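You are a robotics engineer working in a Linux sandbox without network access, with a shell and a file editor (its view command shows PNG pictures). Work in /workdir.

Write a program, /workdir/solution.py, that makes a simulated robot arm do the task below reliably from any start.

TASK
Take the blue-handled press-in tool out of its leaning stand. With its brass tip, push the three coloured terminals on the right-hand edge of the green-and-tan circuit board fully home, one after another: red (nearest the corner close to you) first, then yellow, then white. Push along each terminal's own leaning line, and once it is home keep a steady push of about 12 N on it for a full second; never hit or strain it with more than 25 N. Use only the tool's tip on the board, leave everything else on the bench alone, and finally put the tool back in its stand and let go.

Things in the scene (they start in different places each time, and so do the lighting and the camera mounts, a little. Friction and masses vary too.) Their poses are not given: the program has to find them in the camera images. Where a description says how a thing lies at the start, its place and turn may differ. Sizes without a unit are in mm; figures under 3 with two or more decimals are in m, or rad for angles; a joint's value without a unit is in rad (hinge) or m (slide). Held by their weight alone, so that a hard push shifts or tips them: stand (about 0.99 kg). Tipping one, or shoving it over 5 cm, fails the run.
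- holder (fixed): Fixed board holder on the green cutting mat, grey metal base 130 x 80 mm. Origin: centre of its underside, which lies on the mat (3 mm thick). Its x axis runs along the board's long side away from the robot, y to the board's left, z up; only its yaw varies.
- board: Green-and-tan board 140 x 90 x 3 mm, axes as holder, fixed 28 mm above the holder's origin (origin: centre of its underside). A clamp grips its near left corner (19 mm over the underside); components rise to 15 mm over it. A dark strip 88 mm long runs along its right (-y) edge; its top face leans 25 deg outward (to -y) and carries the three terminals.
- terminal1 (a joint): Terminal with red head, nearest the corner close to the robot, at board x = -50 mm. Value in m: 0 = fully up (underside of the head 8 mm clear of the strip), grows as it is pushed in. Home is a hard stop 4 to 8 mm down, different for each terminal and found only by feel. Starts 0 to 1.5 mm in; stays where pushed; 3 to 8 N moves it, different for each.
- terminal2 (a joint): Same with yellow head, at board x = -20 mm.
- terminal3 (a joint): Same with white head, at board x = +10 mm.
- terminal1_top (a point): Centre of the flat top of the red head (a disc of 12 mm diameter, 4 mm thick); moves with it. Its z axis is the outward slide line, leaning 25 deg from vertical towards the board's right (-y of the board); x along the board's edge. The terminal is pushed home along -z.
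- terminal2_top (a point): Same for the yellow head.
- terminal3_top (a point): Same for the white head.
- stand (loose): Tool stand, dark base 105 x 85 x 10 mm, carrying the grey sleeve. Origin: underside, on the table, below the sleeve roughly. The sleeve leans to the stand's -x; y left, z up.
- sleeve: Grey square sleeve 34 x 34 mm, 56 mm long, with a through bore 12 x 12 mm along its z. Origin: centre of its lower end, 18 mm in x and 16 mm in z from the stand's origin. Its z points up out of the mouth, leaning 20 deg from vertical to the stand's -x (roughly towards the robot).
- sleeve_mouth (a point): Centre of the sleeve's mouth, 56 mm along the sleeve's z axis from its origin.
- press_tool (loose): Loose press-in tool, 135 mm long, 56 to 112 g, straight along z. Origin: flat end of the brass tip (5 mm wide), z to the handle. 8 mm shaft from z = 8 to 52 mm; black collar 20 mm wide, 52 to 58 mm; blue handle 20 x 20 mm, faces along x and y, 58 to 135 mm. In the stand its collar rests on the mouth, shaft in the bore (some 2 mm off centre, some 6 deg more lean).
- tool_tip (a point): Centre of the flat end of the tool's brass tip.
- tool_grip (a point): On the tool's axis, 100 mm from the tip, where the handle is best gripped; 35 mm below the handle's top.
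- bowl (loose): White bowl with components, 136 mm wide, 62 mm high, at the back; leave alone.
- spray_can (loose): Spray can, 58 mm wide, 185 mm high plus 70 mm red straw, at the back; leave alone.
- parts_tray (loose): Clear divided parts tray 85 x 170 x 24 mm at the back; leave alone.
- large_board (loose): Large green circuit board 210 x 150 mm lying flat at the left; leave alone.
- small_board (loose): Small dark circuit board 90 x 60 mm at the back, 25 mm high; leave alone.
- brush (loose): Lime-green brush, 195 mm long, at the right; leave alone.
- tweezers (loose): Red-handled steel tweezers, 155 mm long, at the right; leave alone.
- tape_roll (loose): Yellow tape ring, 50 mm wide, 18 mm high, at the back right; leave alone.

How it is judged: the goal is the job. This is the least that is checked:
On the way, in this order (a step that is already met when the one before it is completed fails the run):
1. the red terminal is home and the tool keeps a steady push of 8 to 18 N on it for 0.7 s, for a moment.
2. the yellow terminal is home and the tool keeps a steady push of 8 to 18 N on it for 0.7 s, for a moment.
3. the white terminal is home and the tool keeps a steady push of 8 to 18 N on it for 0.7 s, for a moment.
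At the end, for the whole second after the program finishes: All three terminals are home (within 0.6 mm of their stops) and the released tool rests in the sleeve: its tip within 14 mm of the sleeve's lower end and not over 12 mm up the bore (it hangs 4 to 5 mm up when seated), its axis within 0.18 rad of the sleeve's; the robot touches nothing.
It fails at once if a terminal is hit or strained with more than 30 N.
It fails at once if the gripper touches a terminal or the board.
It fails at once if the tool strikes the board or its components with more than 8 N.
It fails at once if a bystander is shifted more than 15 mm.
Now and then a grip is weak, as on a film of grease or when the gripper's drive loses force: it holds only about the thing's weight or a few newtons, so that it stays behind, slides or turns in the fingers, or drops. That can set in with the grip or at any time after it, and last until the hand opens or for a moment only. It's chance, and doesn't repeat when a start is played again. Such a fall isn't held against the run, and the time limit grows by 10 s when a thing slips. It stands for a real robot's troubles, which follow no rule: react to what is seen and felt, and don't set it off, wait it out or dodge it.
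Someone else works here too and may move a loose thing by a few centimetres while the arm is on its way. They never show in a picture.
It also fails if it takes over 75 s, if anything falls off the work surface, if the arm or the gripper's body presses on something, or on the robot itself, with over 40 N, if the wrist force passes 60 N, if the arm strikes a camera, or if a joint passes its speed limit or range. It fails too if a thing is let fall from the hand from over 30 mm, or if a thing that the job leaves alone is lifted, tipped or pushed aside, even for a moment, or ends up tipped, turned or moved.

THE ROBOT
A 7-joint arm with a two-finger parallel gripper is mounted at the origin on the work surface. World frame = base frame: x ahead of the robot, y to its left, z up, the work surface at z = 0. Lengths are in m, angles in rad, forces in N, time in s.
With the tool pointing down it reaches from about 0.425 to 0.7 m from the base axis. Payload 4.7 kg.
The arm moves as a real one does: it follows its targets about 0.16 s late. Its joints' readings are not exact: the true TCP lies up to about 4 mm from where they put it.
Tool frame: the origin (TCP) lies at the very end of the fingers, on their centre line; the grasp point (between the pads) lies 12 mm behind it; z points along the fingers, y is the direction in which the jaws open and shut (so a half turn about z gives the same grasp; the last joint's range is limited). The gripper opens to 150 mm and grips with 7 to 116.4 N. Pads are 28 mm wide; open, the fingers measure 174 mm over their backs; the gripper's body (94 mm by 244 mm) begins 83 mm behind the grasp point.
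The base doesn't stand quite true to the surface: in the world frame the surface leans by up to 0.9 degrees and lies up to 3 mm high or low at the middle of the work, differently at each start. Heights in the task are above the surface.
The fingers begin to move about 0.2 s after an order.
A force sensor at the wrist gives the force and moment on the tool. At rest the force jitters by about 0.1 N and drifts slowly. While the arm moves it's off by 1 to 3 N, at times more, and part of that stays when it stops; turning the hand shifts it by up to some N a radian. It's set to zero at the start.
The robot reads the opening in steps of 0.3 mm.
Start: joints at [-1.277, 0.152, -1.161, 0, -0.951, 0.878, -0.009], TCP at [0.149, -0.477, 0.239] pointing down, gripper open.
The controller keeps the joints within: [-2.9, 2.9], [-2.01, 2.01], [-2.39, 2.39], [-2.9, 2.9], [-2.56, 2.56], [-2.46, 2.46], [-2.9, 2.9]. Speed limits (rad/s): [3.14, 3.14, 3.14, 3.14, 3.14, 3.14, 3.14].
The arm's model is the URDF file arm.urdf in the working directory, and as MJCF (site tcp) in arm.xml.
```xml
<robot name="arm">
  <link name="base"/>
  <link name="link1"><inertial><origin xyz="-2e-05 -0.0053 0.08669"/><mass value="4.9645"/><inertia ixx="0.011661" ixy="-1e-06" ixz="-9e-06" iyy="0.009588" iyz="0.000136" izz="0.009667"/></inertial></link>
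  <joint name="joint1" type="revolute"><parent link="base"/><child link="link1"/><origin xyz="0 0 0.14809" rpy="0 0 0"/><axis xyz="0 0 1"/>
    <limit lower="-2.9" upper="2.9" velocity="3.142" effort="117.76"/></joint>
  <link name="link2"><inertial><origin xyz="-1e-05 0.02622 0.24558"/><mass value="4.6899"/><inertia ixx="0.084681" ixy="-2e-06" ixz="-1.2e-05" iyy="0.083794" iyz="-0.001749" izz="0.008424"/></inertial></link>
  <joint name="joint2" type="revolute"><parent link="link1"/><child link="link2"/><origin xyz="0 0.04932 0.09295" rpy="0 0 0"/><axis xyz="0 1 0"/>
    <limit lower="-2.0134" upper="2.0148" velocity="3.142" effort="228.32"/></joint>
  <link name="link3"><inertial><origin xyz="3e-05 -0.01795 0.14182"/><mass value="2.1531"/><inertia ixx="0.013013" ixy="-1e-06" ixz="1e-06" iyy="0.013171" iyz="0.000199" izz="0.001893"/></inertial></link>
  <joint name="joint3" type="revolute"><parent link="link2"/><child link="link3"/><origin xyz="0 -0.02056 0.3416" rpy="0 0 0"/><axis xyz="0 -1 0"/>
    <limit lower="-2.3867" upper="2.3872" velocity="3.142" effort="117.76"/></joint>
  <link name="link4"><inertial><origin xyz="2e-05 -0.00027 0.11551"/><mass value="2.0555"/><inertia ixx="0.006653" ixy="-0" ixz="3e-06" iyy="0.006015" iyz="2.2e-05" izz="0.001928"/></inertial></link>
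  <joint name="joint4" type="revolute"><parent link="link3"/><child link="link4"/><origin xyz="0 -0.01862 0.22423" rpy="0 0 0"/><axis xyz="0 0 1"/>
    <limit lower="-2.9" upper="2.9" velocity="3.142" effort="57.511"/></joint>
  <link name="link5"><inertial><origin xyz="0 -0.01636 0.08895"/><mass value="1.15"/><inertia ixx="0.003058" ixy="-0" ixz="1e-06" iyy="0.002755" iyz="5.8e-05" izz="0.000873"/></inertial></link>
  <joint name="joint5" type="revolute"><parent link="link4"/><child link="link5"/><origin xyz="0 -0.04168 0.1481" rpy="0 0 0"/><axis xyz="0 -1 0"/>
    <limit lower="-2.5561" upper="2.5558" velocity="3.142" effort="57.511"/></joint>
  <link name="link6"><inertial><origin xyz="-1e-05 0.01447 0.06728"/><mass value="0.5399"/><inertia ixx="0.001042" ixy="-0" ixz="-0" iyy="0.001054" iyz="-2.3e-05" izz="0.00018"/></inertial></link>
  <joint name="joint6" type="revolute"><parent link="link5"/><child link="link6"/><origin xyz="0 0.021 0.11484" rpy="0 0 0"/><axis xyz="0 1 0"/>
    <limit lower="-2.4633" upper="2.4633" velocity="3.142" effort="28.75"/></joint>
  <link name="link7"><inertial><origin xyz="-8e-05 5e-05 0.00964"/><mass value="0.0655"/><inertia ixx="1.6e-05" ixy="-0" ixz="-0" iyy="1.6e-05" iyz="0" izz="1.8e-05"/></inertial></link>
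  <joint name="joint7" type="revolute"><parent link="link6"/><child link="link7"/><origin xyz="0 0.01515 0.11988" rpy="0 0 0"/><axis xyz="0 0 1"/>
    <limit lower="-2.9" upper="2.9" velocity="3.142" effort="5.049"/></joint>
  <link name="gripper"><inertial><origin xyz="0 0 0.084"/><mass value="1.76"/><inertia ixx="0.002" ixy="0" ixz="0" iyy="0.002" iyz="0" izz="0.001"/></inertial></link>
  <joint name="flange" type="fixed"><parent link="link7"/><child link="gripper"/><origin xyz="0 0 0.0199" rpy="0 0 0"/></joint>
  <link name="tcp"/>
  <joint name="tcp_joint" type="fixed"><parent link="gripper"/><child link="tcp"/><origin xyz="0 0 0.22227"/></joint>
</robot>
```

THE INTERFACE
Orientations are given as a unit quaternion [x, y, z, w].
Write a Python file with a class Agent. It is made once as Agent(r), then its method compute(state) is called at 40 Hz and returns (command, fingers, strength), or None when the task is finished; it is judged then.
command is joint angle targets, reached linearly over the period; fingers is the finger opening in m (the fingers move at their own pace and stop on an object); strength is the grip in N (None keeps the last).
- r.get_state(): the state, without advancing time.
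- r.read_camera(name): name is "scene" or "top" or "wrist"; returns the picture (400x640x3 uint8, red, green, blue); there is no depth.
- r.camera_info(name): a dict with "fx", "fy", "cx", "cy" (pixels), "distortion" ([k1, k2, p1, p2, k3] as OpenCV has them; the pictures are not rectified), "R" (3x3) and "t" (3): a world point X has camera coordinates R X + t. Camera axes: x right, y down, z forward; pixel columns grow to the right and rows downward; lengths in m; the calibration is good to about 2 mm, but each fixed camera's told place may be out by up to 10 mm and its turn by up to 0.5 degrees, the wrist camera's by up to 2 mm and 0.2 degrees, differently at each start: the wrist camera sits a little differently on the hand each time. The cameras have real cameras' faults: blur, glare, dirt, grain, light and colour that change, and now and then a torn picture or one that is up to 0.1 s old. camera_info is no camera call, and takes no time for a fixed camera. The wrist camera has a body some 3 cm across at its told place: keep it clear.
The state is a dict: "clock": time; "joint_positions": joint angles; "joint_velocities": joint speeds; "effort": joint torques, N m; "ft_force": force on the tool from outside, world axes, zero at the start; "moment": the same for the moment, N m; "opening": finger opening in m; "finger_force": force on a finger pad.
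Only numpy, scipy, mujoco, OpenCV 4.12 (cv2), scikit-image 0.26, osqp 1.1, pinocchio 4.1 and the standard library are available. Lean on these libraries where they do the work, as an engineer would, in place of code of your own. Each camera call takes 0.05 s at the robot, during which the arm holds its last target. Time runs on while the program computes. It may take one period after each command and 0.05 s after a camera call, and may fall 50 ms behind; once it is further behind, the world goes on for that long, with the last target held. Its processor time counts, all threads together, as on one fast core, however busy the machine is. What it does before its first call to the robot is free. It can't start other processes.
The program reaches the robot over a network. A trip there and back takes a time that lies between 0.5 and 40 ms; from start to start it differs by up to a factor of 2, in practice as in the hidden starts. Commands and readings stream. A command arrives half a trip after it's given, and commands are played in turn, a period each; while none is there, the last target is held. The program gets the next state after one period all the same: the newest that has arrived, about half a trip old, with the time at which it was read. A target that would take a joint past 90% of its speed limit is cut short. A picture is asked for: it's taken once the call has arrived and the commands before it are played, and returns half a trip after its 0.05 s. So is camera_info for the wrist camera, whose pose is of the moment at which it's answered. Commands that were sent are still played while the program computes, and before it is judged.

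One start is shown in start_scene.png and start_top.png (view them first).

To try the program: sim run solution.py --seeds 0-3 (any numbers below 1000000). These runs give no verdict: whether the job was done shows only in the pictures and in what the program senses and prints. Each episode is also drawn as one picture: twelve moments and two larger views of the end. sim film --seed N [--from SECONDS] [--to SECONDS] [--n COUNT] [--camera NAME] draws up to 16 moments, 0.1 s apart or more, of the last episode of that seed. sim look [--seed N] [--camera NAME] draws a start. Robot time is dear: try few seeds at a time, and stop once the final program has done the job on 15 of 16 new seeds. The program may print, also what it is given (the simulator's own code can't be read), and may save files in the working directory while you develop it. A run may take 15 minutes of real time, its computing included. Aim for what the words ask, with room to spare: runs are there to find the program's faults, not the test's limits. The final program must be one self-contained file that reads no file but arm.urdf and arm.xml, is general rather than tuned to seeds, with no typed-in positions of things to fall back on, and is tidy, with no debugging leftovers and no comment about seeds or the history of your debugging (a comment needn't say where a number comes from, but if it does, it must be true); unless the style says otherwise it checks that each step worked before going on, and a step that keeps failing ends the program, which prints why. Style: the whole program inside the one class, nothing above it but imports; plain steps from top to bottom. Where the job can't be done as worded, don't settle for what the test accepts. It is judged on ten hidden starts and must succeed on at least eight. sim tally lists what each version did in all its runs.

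```bash
cd /workdir; ls -la; cat arm.xml; cat arm.urdf | head -80; sim --help; nproc
```

View /workdir/start_scene.png

View /workdir/start_top.png

```text
total 980
drwxr-xr-x  3 agent agent   4096 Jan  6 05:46 .
drwxr-xr-x 23 root  root    4096 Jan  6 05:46 ..
-rw-r--r--  1 agent agent   3478 Jan  1  1970 arm.urdf
-rw-r--r--  1 agent agent   2418 Jan  1  1970 arm.xml
drwxr-xr-x  2 agent agent   4096 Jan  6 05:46 pics
-rw-r--r--  1 agent agent 666405 Jan  1  1970 start_scene.png
-rw-r--r--  1 agent agent 311515 Jan  1  1970 start_top.png
<mujoco model="arm">
  <compiler angle="radian" eulerseq="XYZ"/>
  <worldbody>
    <body name="link1" pos="0 0 0.14809" euler="0 0 0">
      <joint name="joint1" axis="0 0 1" range="-2.9 2.9" armature="0.675"/>
      <inertial pos="-2e-05 -0.0053 0.08669" mass="4.9645" fullinertia="0.011661 0.009588 0.009667 -1e-06 -9e-06 0.000136"/>
      <body name="link2" pos="0 0.04932 0.09295" euler="0 0 0">
        <joint name="joint2" axis="0 1 0" range="-2.0134 2.0148" armature="1.33"/>
        <inertial pos="-1e-05 0.02622 0.24558" mass="4.6899" fullinertia="0.084681 0.083794 0.008424 -2e-06 -1.2e-05 -0.001749"/>
        <body name="link3" pos="0 -0.02056 0.3416" euler="0 0 0">
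          <joint name="joint3" axis="0 -1 0" range="-2.3867 2.3872" armature="0.522"/>
          <inertial pos="3e-05 -0.01795 0.14182" mass="2.1531" fullinertia="0.013013 0.013171 0.001893 -1e-06 1e-06 0.000199"/>
          <body name="link4" pos="0 -0.01862 0.22423" euler="0 0 0">
            <joint name="joint4" axis="0 0 1" range="-2.9 2.9" armature="0.102"/>
            <inertial pos="2e-05 -0.00027 0.11551" mass="2.0555" fullinertia="0.006653 0.006015 0.001928 -0 3e-06 2.2e-05"/>
            <body name="link5" pos="0 -0.04168 0.1481" euler="0 0 0">
              <joint name="joint5" axis="0 -1 0" range="-2.5561 2.5558" armature="0.101"/>
              <inertial pos="0 -0.01636 0.08895" mass="1.15" fullinertia="0.003058 0.002755 0.000873 -0 1e-06 5.8e-05"/>
              <body name="link6" pos="0 0.021 0.11484" euler="0 0 0">
                <joint name="joint6" axis="0 1 0" range="-2.4633 2.4633" armature="0.0482"/>
                <inertial pos="-1e-05 0.01447 0.06728" mass="0.5399" fullinertia="0.001042 0.001054 0.00018 -0 -0 -2.3e-05"/>
                <body name="link7" pos="0 0.01515 0.11988" euler="0 0 0">
                  <joint name="joint7" axis="0 0 1" range="-2.9 2.9" armature="0.00786"/>
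                  <inertial pos="-8e-05 5e-05 0.00964" mass="0.0655" fullinertia="1.6e-05 1.6e-05 1.8e-05 -0 -0 0"/>
                  <body name="gripper" pos="0 0 0.0199" euler="0 0 0">
                    <inertial pos="0 0 0.084" mass="1.76" diaginertia="0.002 0.002 0.001"/>
                    <site name="tcp" pos="0 0 0.22227"/>
                  </body>
                </body>
              </body>
            </body>
          </body>
        </body>
      </body>
    </body>
  </worldbody>
</mujoco><robot name="arm">
  <link name="base"/>
  <link name="link1"><inertial><origin xyz="-2e-05 -0.0053 0.08669"/><mass value="4.9645"/><inertia ixx="0.011661" ixy="-1e-06" ixz="-9e-06" iyy="0.009588" iyz="0.000136" izz="0.009667"/></inertial></link>
  <joint name="joint1" type="revolute"><parent link="base"/><child link="link1"/><origin xyz="0 0 0.14809" rpy="0 0 0"/><axis xyz="0 0 1"/>
    <limit lower="-2.9" upper="2.9" velocity="3.142" effort="117.76"/></joint>
  <link name="link2"><inertial><origin xyz="-1e-05 0.02622 0.24558"/><mass value="4.6899"/><inertia ixx="0.084681" ixy="-2e-06" ixz="-1.2e-05" iyy="0.083794" iyz="-0.001749" izz="0.008424"/></inertial></link>
  <joint name="joint2" type="revolute"><parent link="link1"/><child link="link2"/><origin xyz="0 0.04932 0.09295" rpy="0 0 0"/><axis xyz="0 1 0"/>
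    <limit lower="-2.0134" upper="2.0148" velocity="3.142" effort="228.32"/></joint>
  <link name="link3"><inertial><origin xyz="3e-05 -0.01795 0.14182"/><mass value="2.1531"/><inertia ixx="0.013013" ixy="-1e-06" ixz="1e-06" iyy="0.013171" iyz="0.000199" izz="0.001893"/></inertial></link>
  <joint name="joint3" type="revolute"><parent link="link2"/><child link="link3"/><origin xyz="0 -0.02056 0.3416" rpy="0 0 0"/><axis xyz="0 -1 0"/>
    <limit lower="-2.3867" upper="2.3872" velocity="3.142" effort="117.76"/></joint>
  <link name="link4"><inertial><origin xyz="2e-05 -0.00027 0.11551"/><mass value="2.0555"/><inertia ixx="0.006653" ixy="-0" ixz="3e-06" iyy="0.006015" iyz="2.2e-05" izz="0.001928"/></inertial></link>
  <joint name="joint4" type="revolute"><parent link="link3"/><child link="link4"/><origin xyz="0 -0.01862 0.22423" rpy="0 0 0"/><axis xyz="0 0 1"/>
    <limit lower="-2.9" upper="2.9" velocity="3.142" effort="57.511"/></joint>
  <link name="link5"><inertial><origin xyz="0 -0.01636 0.08895"/><mass value="1.15"/><inertia ixx="0.003058" ixy="-0" ixz="1e-06" iyy="0.002755" iyz="5.8e-05" izz="0.000873"/></inertial></link>
  <joint name="joint5" type="revolute"><parent link="link4"/><child link="link5"/><origin xyz="0 -0.04168 0.1481" rpy="0 0 0"/><axis xyz="0 -1 0"/>
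    <limit lower="-2.5561" upper="2.5558" velocity="3.142" effort="57.511"/></joint>
  <link name="link6"><inertial><origin xyz="-1e-05 0.01447 0.06728"/><mass value="0.5399"/><inertia ixx="0.001042" ixy="-0" ixz="-0" iyy="0.001054" iyz="-2.3e-05" izz="0.00018"/></inertial></link>
  <joint name="joint6" type="revolute"><parent link="link5"/><child link="link6"/><origin xyz="0 0.021 0.11484" rpy="0 0 0"/><axis xyz="0 1 0"/>
    <limit lower="-2.4633" upper="2.4633" velocity="3.142" effort="28.75"/></joint>
  <link name="link7"><inertial><origin xyz="-8e-05 5e-05 0.00964"/><mass value="0.0655"/><inertia ixx="1.6e-05" ixy="-0" ixz="-0" iyy="1.6e-05" iyz="0" izz="1.8e-05"/></inertial></link>
  <joint name="joint7" type="revolute"><parent link="link6"/><child link="link7"/><origin xyz="0 0.01515 0.11988" rpy="0 0 0"/><axis xyz="0 0 1"/>
    <limit lower="-2.9" upper="2.9" velocity="3.142" effort="5.049"/></joint>
  <link name="gripper"><inertial><origin xyz="0 0 0.084"/><mass value="1.76"/><inertia ixx="0.002" ixy="0" ixz="0" iyy="0.002" iyz="0" izz="0.001"/></inertial></link>
  <joint name="flange" type="fixed"><parent link="link7"/><child link="gripper"/><origin xyz="0 0 0.0199" rpy="0 0 0"/></joint>
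  <link name="tcp"/>
  <joint name="tcp_joint" type="fixed"><parent link="gripper"/><child link="tcp"/><origin xyz="0 0 0.22227"/></joint>
</robot>usage: sim [-h] {run,look,film,tally} ...

positional arguments:
  {run,look,film,tally}

options:
  -h, --help            show this help message and exit
4
```

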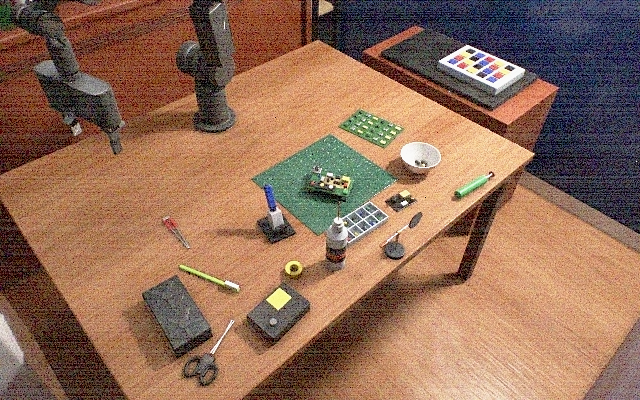

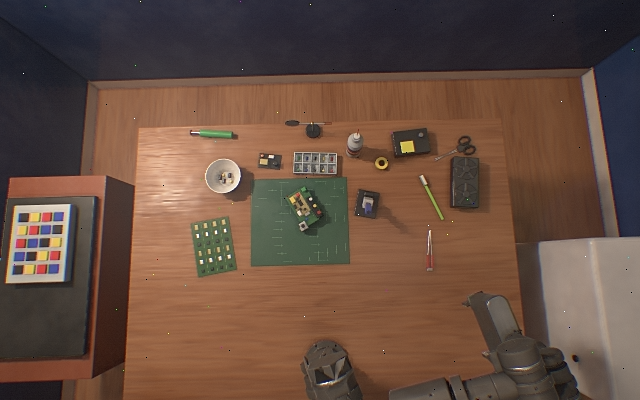

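```bash
cd /workdir; ls pics; for c in run look film tally; do sim $c --help; done; python -c "import sys; print(sys.version)"; python -c "import matplotlib; print(matplotlib.__version__)"
```

```text
usage: sim run [-h] [--seeds SEEDS] [--film] program

positional arguments:
  program

options:
  -h, --help     show this help message and exit
  --seeds SEEDS
  --film
usage: sim look [-h] [--seed SEED] [--camera CAMERA]

options:
  -h, --help       show this help message and exit
  --seed SEED
  --camera CAMERA
usage: sim film [-h] [--seed SEED] [--from START] [--to STOP] [--n N]
                [--camera CAMERA]

options:
  -h, --help       show this help message and exit
  --seed SEED
  --from START
  --to STOP
  --n N
  --camera CAMERA
usage: sim tally [-h] [program]

positional arguments:
  program

options:
  -h, --help  show this help message and exit
3.13.15 (main, Aug  5 2026, 12:25:43) [GCC 15.3.0]
Traceback (most recent call last):
  File "<string>", line 1, in <module>
    import matplotlib; print(matplotlib.__version__)
    ^^^^^^^^^^^^^^^^^
ModuleNotFoundError: No module named 'matplotlib'
```

```bash
cd /workdir; for s in 1 2 3 4 5 6; do sim look --seed $s --camera top; done; sim look --seed 1 --camera wrist; ls pics
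```

```text
picture: /workdir/pics/look_1.png
picture: /workdir/pics/look_2.png
picture: /workdir/pics/look_3.png
picture: /workdir/pics/look_4.png
picture: /workdir/pics/look_5.png
picture: /workdir/pics/look_6.png
picture: /workdir/pics/look_7.png
look_1.png
look_2.png
look_3.png
look_4.png
look_5.png
look_6.png
look_7.png
```

```bash
cd /workdir; python -c "
import cv2,numpy as np
ims=[cv2.imread(f'pics/look_{i}.png') for i in range(1,7)]
print(ims[0].shape)
c=[cv2.resize(i[110:290,220:440],None,fx=3,fy=3,interpolation=cv2.INTER_CUBIC) for i in ims]
cv2.imwrite('m.png',np.vstack([np.hstack(c[:3]),np.hstack(c[3:])]))
"
```

View /workdir/m.png

View /workdir/pics/look_7.png

```text
(400, 640, 3)
```

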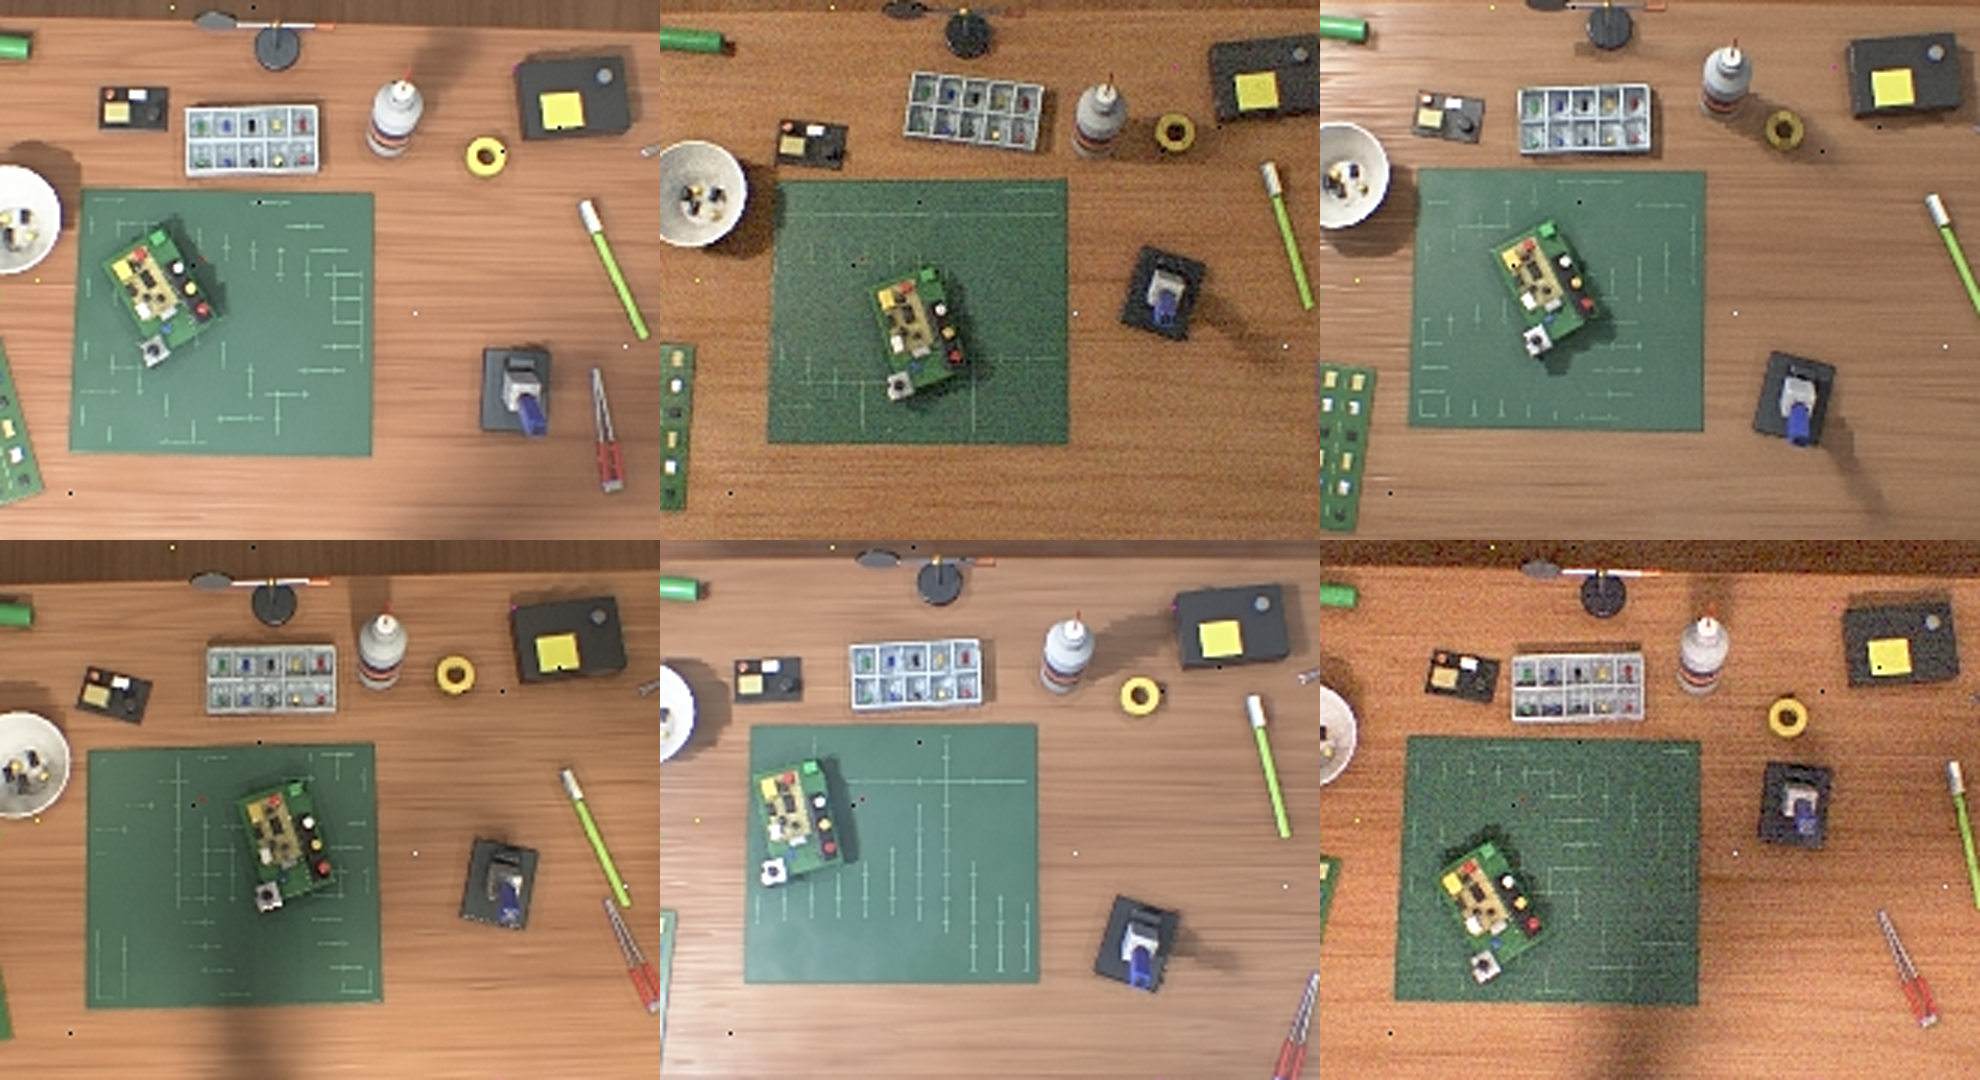

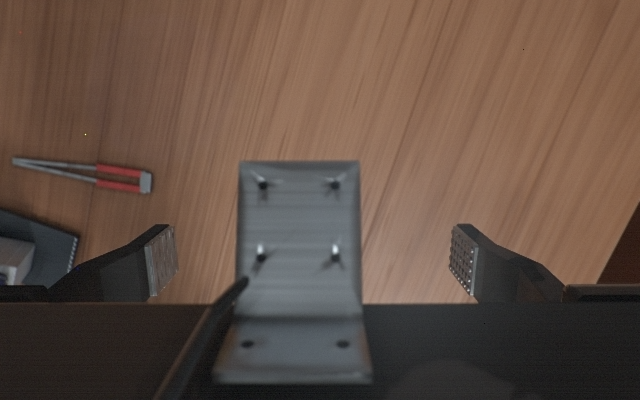

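```bash
cd /workdir; mkdir -p dev; cat > dev/p0.py <<'E'
import numpy as np, mujoco, pickle
class Agent:
    def __init__(s,r):
        s.r=r
        m=mujoco.MjModel.from_xml_path('arm.xml'); d=mujoco.MjData(m)
        st=r.get_state(); print(st)
        d.qpos[:]=st['joint_positions']; mujoco.mj_kinematics(m,d)
        p=d.site_xpos[0].copy(); R=d.site_xmat[0].reshape(3,3).copy()
        np.set_printoptions(precision=4,suppress=True)
        print(p,R)
        for n in ['scene','top','wrist']:
            c=r.camera_info(n); print(n,c)
            Rc=np.array(c['R']); t=np.array(c['t']); print('pos',-Rc.T@t)
        print('in tool',R.T@(-Rc.T@t-p), R.T@Rc.T)
    def compute(s,st):
        return None
E
sim run dev/p0.py --seeds 1-2
```

```text
seed 1: ran (1.3 s)
  peaks (forces smoothed over 0.04 s; joint_speed as a share of its limit): {'wrist_N': 4.51, 'joint_speed': 0.02}
  printed:
    {'clock': 0.0, 'joint_positions': array([-1.28286887,  0.15902751, -1.17173083,  0.00442306, -0.95637942,
            0.87376393, -0.00931551]), 'joint_velocities': array([-0.00432215, -0.01892378,  0.01391276, -0.00225767,  0.00366998,
            0.02611405,  0.00126355]), 'effort': array([  0.34105779, -28.39479654,  22.89447517,  -0.82745589,
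             2.82191549,   0.03655211,   0.03238864]), 'ft_force': array([0., 0., 0.]), 'moment': array([ 0.00600301, -0.0137346 ,  0.00406352]), 'finger_force': 0.0, 'opening': 0.149872}
    [ 0.147  -0.4731  0.2294] [[-0.2939  0.9558 -0.0014]
     [ 0.9556  0.2939  0.0197]
     [ 0.0193  0.0045 -0.9998]]
    scene {'fx': 485.0, 'fy': 485.0, 'cx': 310.5, 'cy': 179.0, 'distortion': array([ 0.16, -0.22,  0.  ,  0.  ,  0.  ]), 'R': array([[ 0.7056,  0.7083, -0.0212],
           [ 0.4879, -0.5072, -0.7105],
           [-0.514 ,  0.4909, -0.7034]]), 't': array([-0.3991, -0.2499,  1.9118])}
    pos [ 1.3861 -0.7827  1.1588]
    top {'fx': 359.50000000000006, 'fy': 359.11111111111114, 'cx': 327.5388888888889, 'cy': 200.0, 'distortion': array([-0.0546,  0.0641,  0.0003, -0.    , -0.0207]), 'R': array([[ 0.0146, -0.9997,  0.021 ],
           [-0.9896, -0.0175, -0.1429],
           [ 0.1432, -0.0187, -0.9895]]), 't': array([-0.0324,  0.5825,  1.2997])}
    pos [0.3907 0.0021 1.37  ]
    wrist {'fx': 389.89, 'fy': 389.47, 'cx': 322.25, 'cy': 198.93, 'distortion': array([-0.055 ,  0.063 , -0.001 ,  0.0001, -0.0207]), 'R': array([[-0.9558, -0.2939, -0.0043],
           [-0.2853,  0.9243,  0.2533],
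           [-0.0705,  0.2433, -0.9674]]), 't': array([-0.0013,  0.4484,  0.5616])}
    pos [ 0.1663 -0.5515  0.4297]
    in tool [-0.0767 -0.0037 -0.2018] [[ 0.      0.9721  0.2346]
     [-1.      0.     -0.0002]
     [-0.0002 -0.2346  0.9721]]
seed 2: ran (1.3 s)
  peaks (forces smoothed over 0.04 s; joint_speed as a share of its limit): {'wrist_N': 4.3, 'joint_speed': 0.01}
  printed:
    {'clock': 0.0, 'joint_positions': array([-1.27233046,  0.15904006, -1.17173718,  0.00452433, -0.95641131,
            0.87421226, -0.00932419]), 'joint_velocities': array([ 0.00052594, -0.01675441,  0.01926383, -0.00403138,  0.00329835,
            0.01291605,  0.00052413]), 'effort': array([-2.25858199e-01, -2.81826815e+01,  2.29093291e+01, -9.53998264e-01,
            2.87789328e+00,  1.10204181e-01, -5.62865290e-03]), 'ft_force': array([0., 0., 0.]), 'moment': array([ 0.00151184,  0.00788735, -0.00429575]), 'finger_force': 0.0, 'opening': 0.149872}
    [ 0.1519 -0.4714  0.2294] [[-0.304   0.9527 -0.0016]
     [ 0.9525  0.304   0.0202]
     [ 0.0198  0.0046 -0.9998]]
    scene {'fx': 485.0, 'fy': 485.0, 'cx': 310.5, 'cy': 179.0, 'distortion': array([ 0.16, -0.22,  0.  ,  0.  ,  0.  ]), 'R': array([[ 0.6963,  0.7174,  0.0235],
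           [ 0.5053, -0.4667, -0.7259],
           [-0.5098,  0.5172, -0.6874]]), 't': array([-0.4044, -0.2131,  1.8924])}
    pos [ 1.354  -0.7881  1.1557]
    top {'fx': 359.50000000000006, 'fy': 359.11111111111114, 'cx': 327.5388888888889, 'cy': 200.0, 'distortion': array([-0.0546,  0.0641,  0.0003, -0.    , -0.0207]), 'R': array([[ 0.0018, -0.9993, -0.0385],
           [-0.988 ,  0.0042, -0.1545],
           [ 0.1546,  0.0383, -0.9872]]), 't': array([0.0083, 0.5791, 1.2989])}
    pos [ 0.3714 -0.0439  1.3721]
    wrist {'fx': 389.89, 'fy': 389.47, 'cx': 322.25, 'cy': 198.93, 'distortion': array([-0.055 ,  0.063 , -0.001 ,  0.0001, -0.0207]), 'R': array([[-0.9527, -0.304 , -0.0044],
           [-0.2951,  0.9212,  0.2538],
           [-0.0731,  0.243 , -0.9673]]), 't': array([-0.0013,  0.448 ,  0.5618])}
    pos [ 0.1721 -0.5496  0.4297]
    in tool [-0.0767 -0.0037 -0.2018] [[ 0.      0.9721  0.2346]
     [-1.      0.0001 -0.0002]
     [-0.0002 -0.2346  0.9721]]
2 run
```

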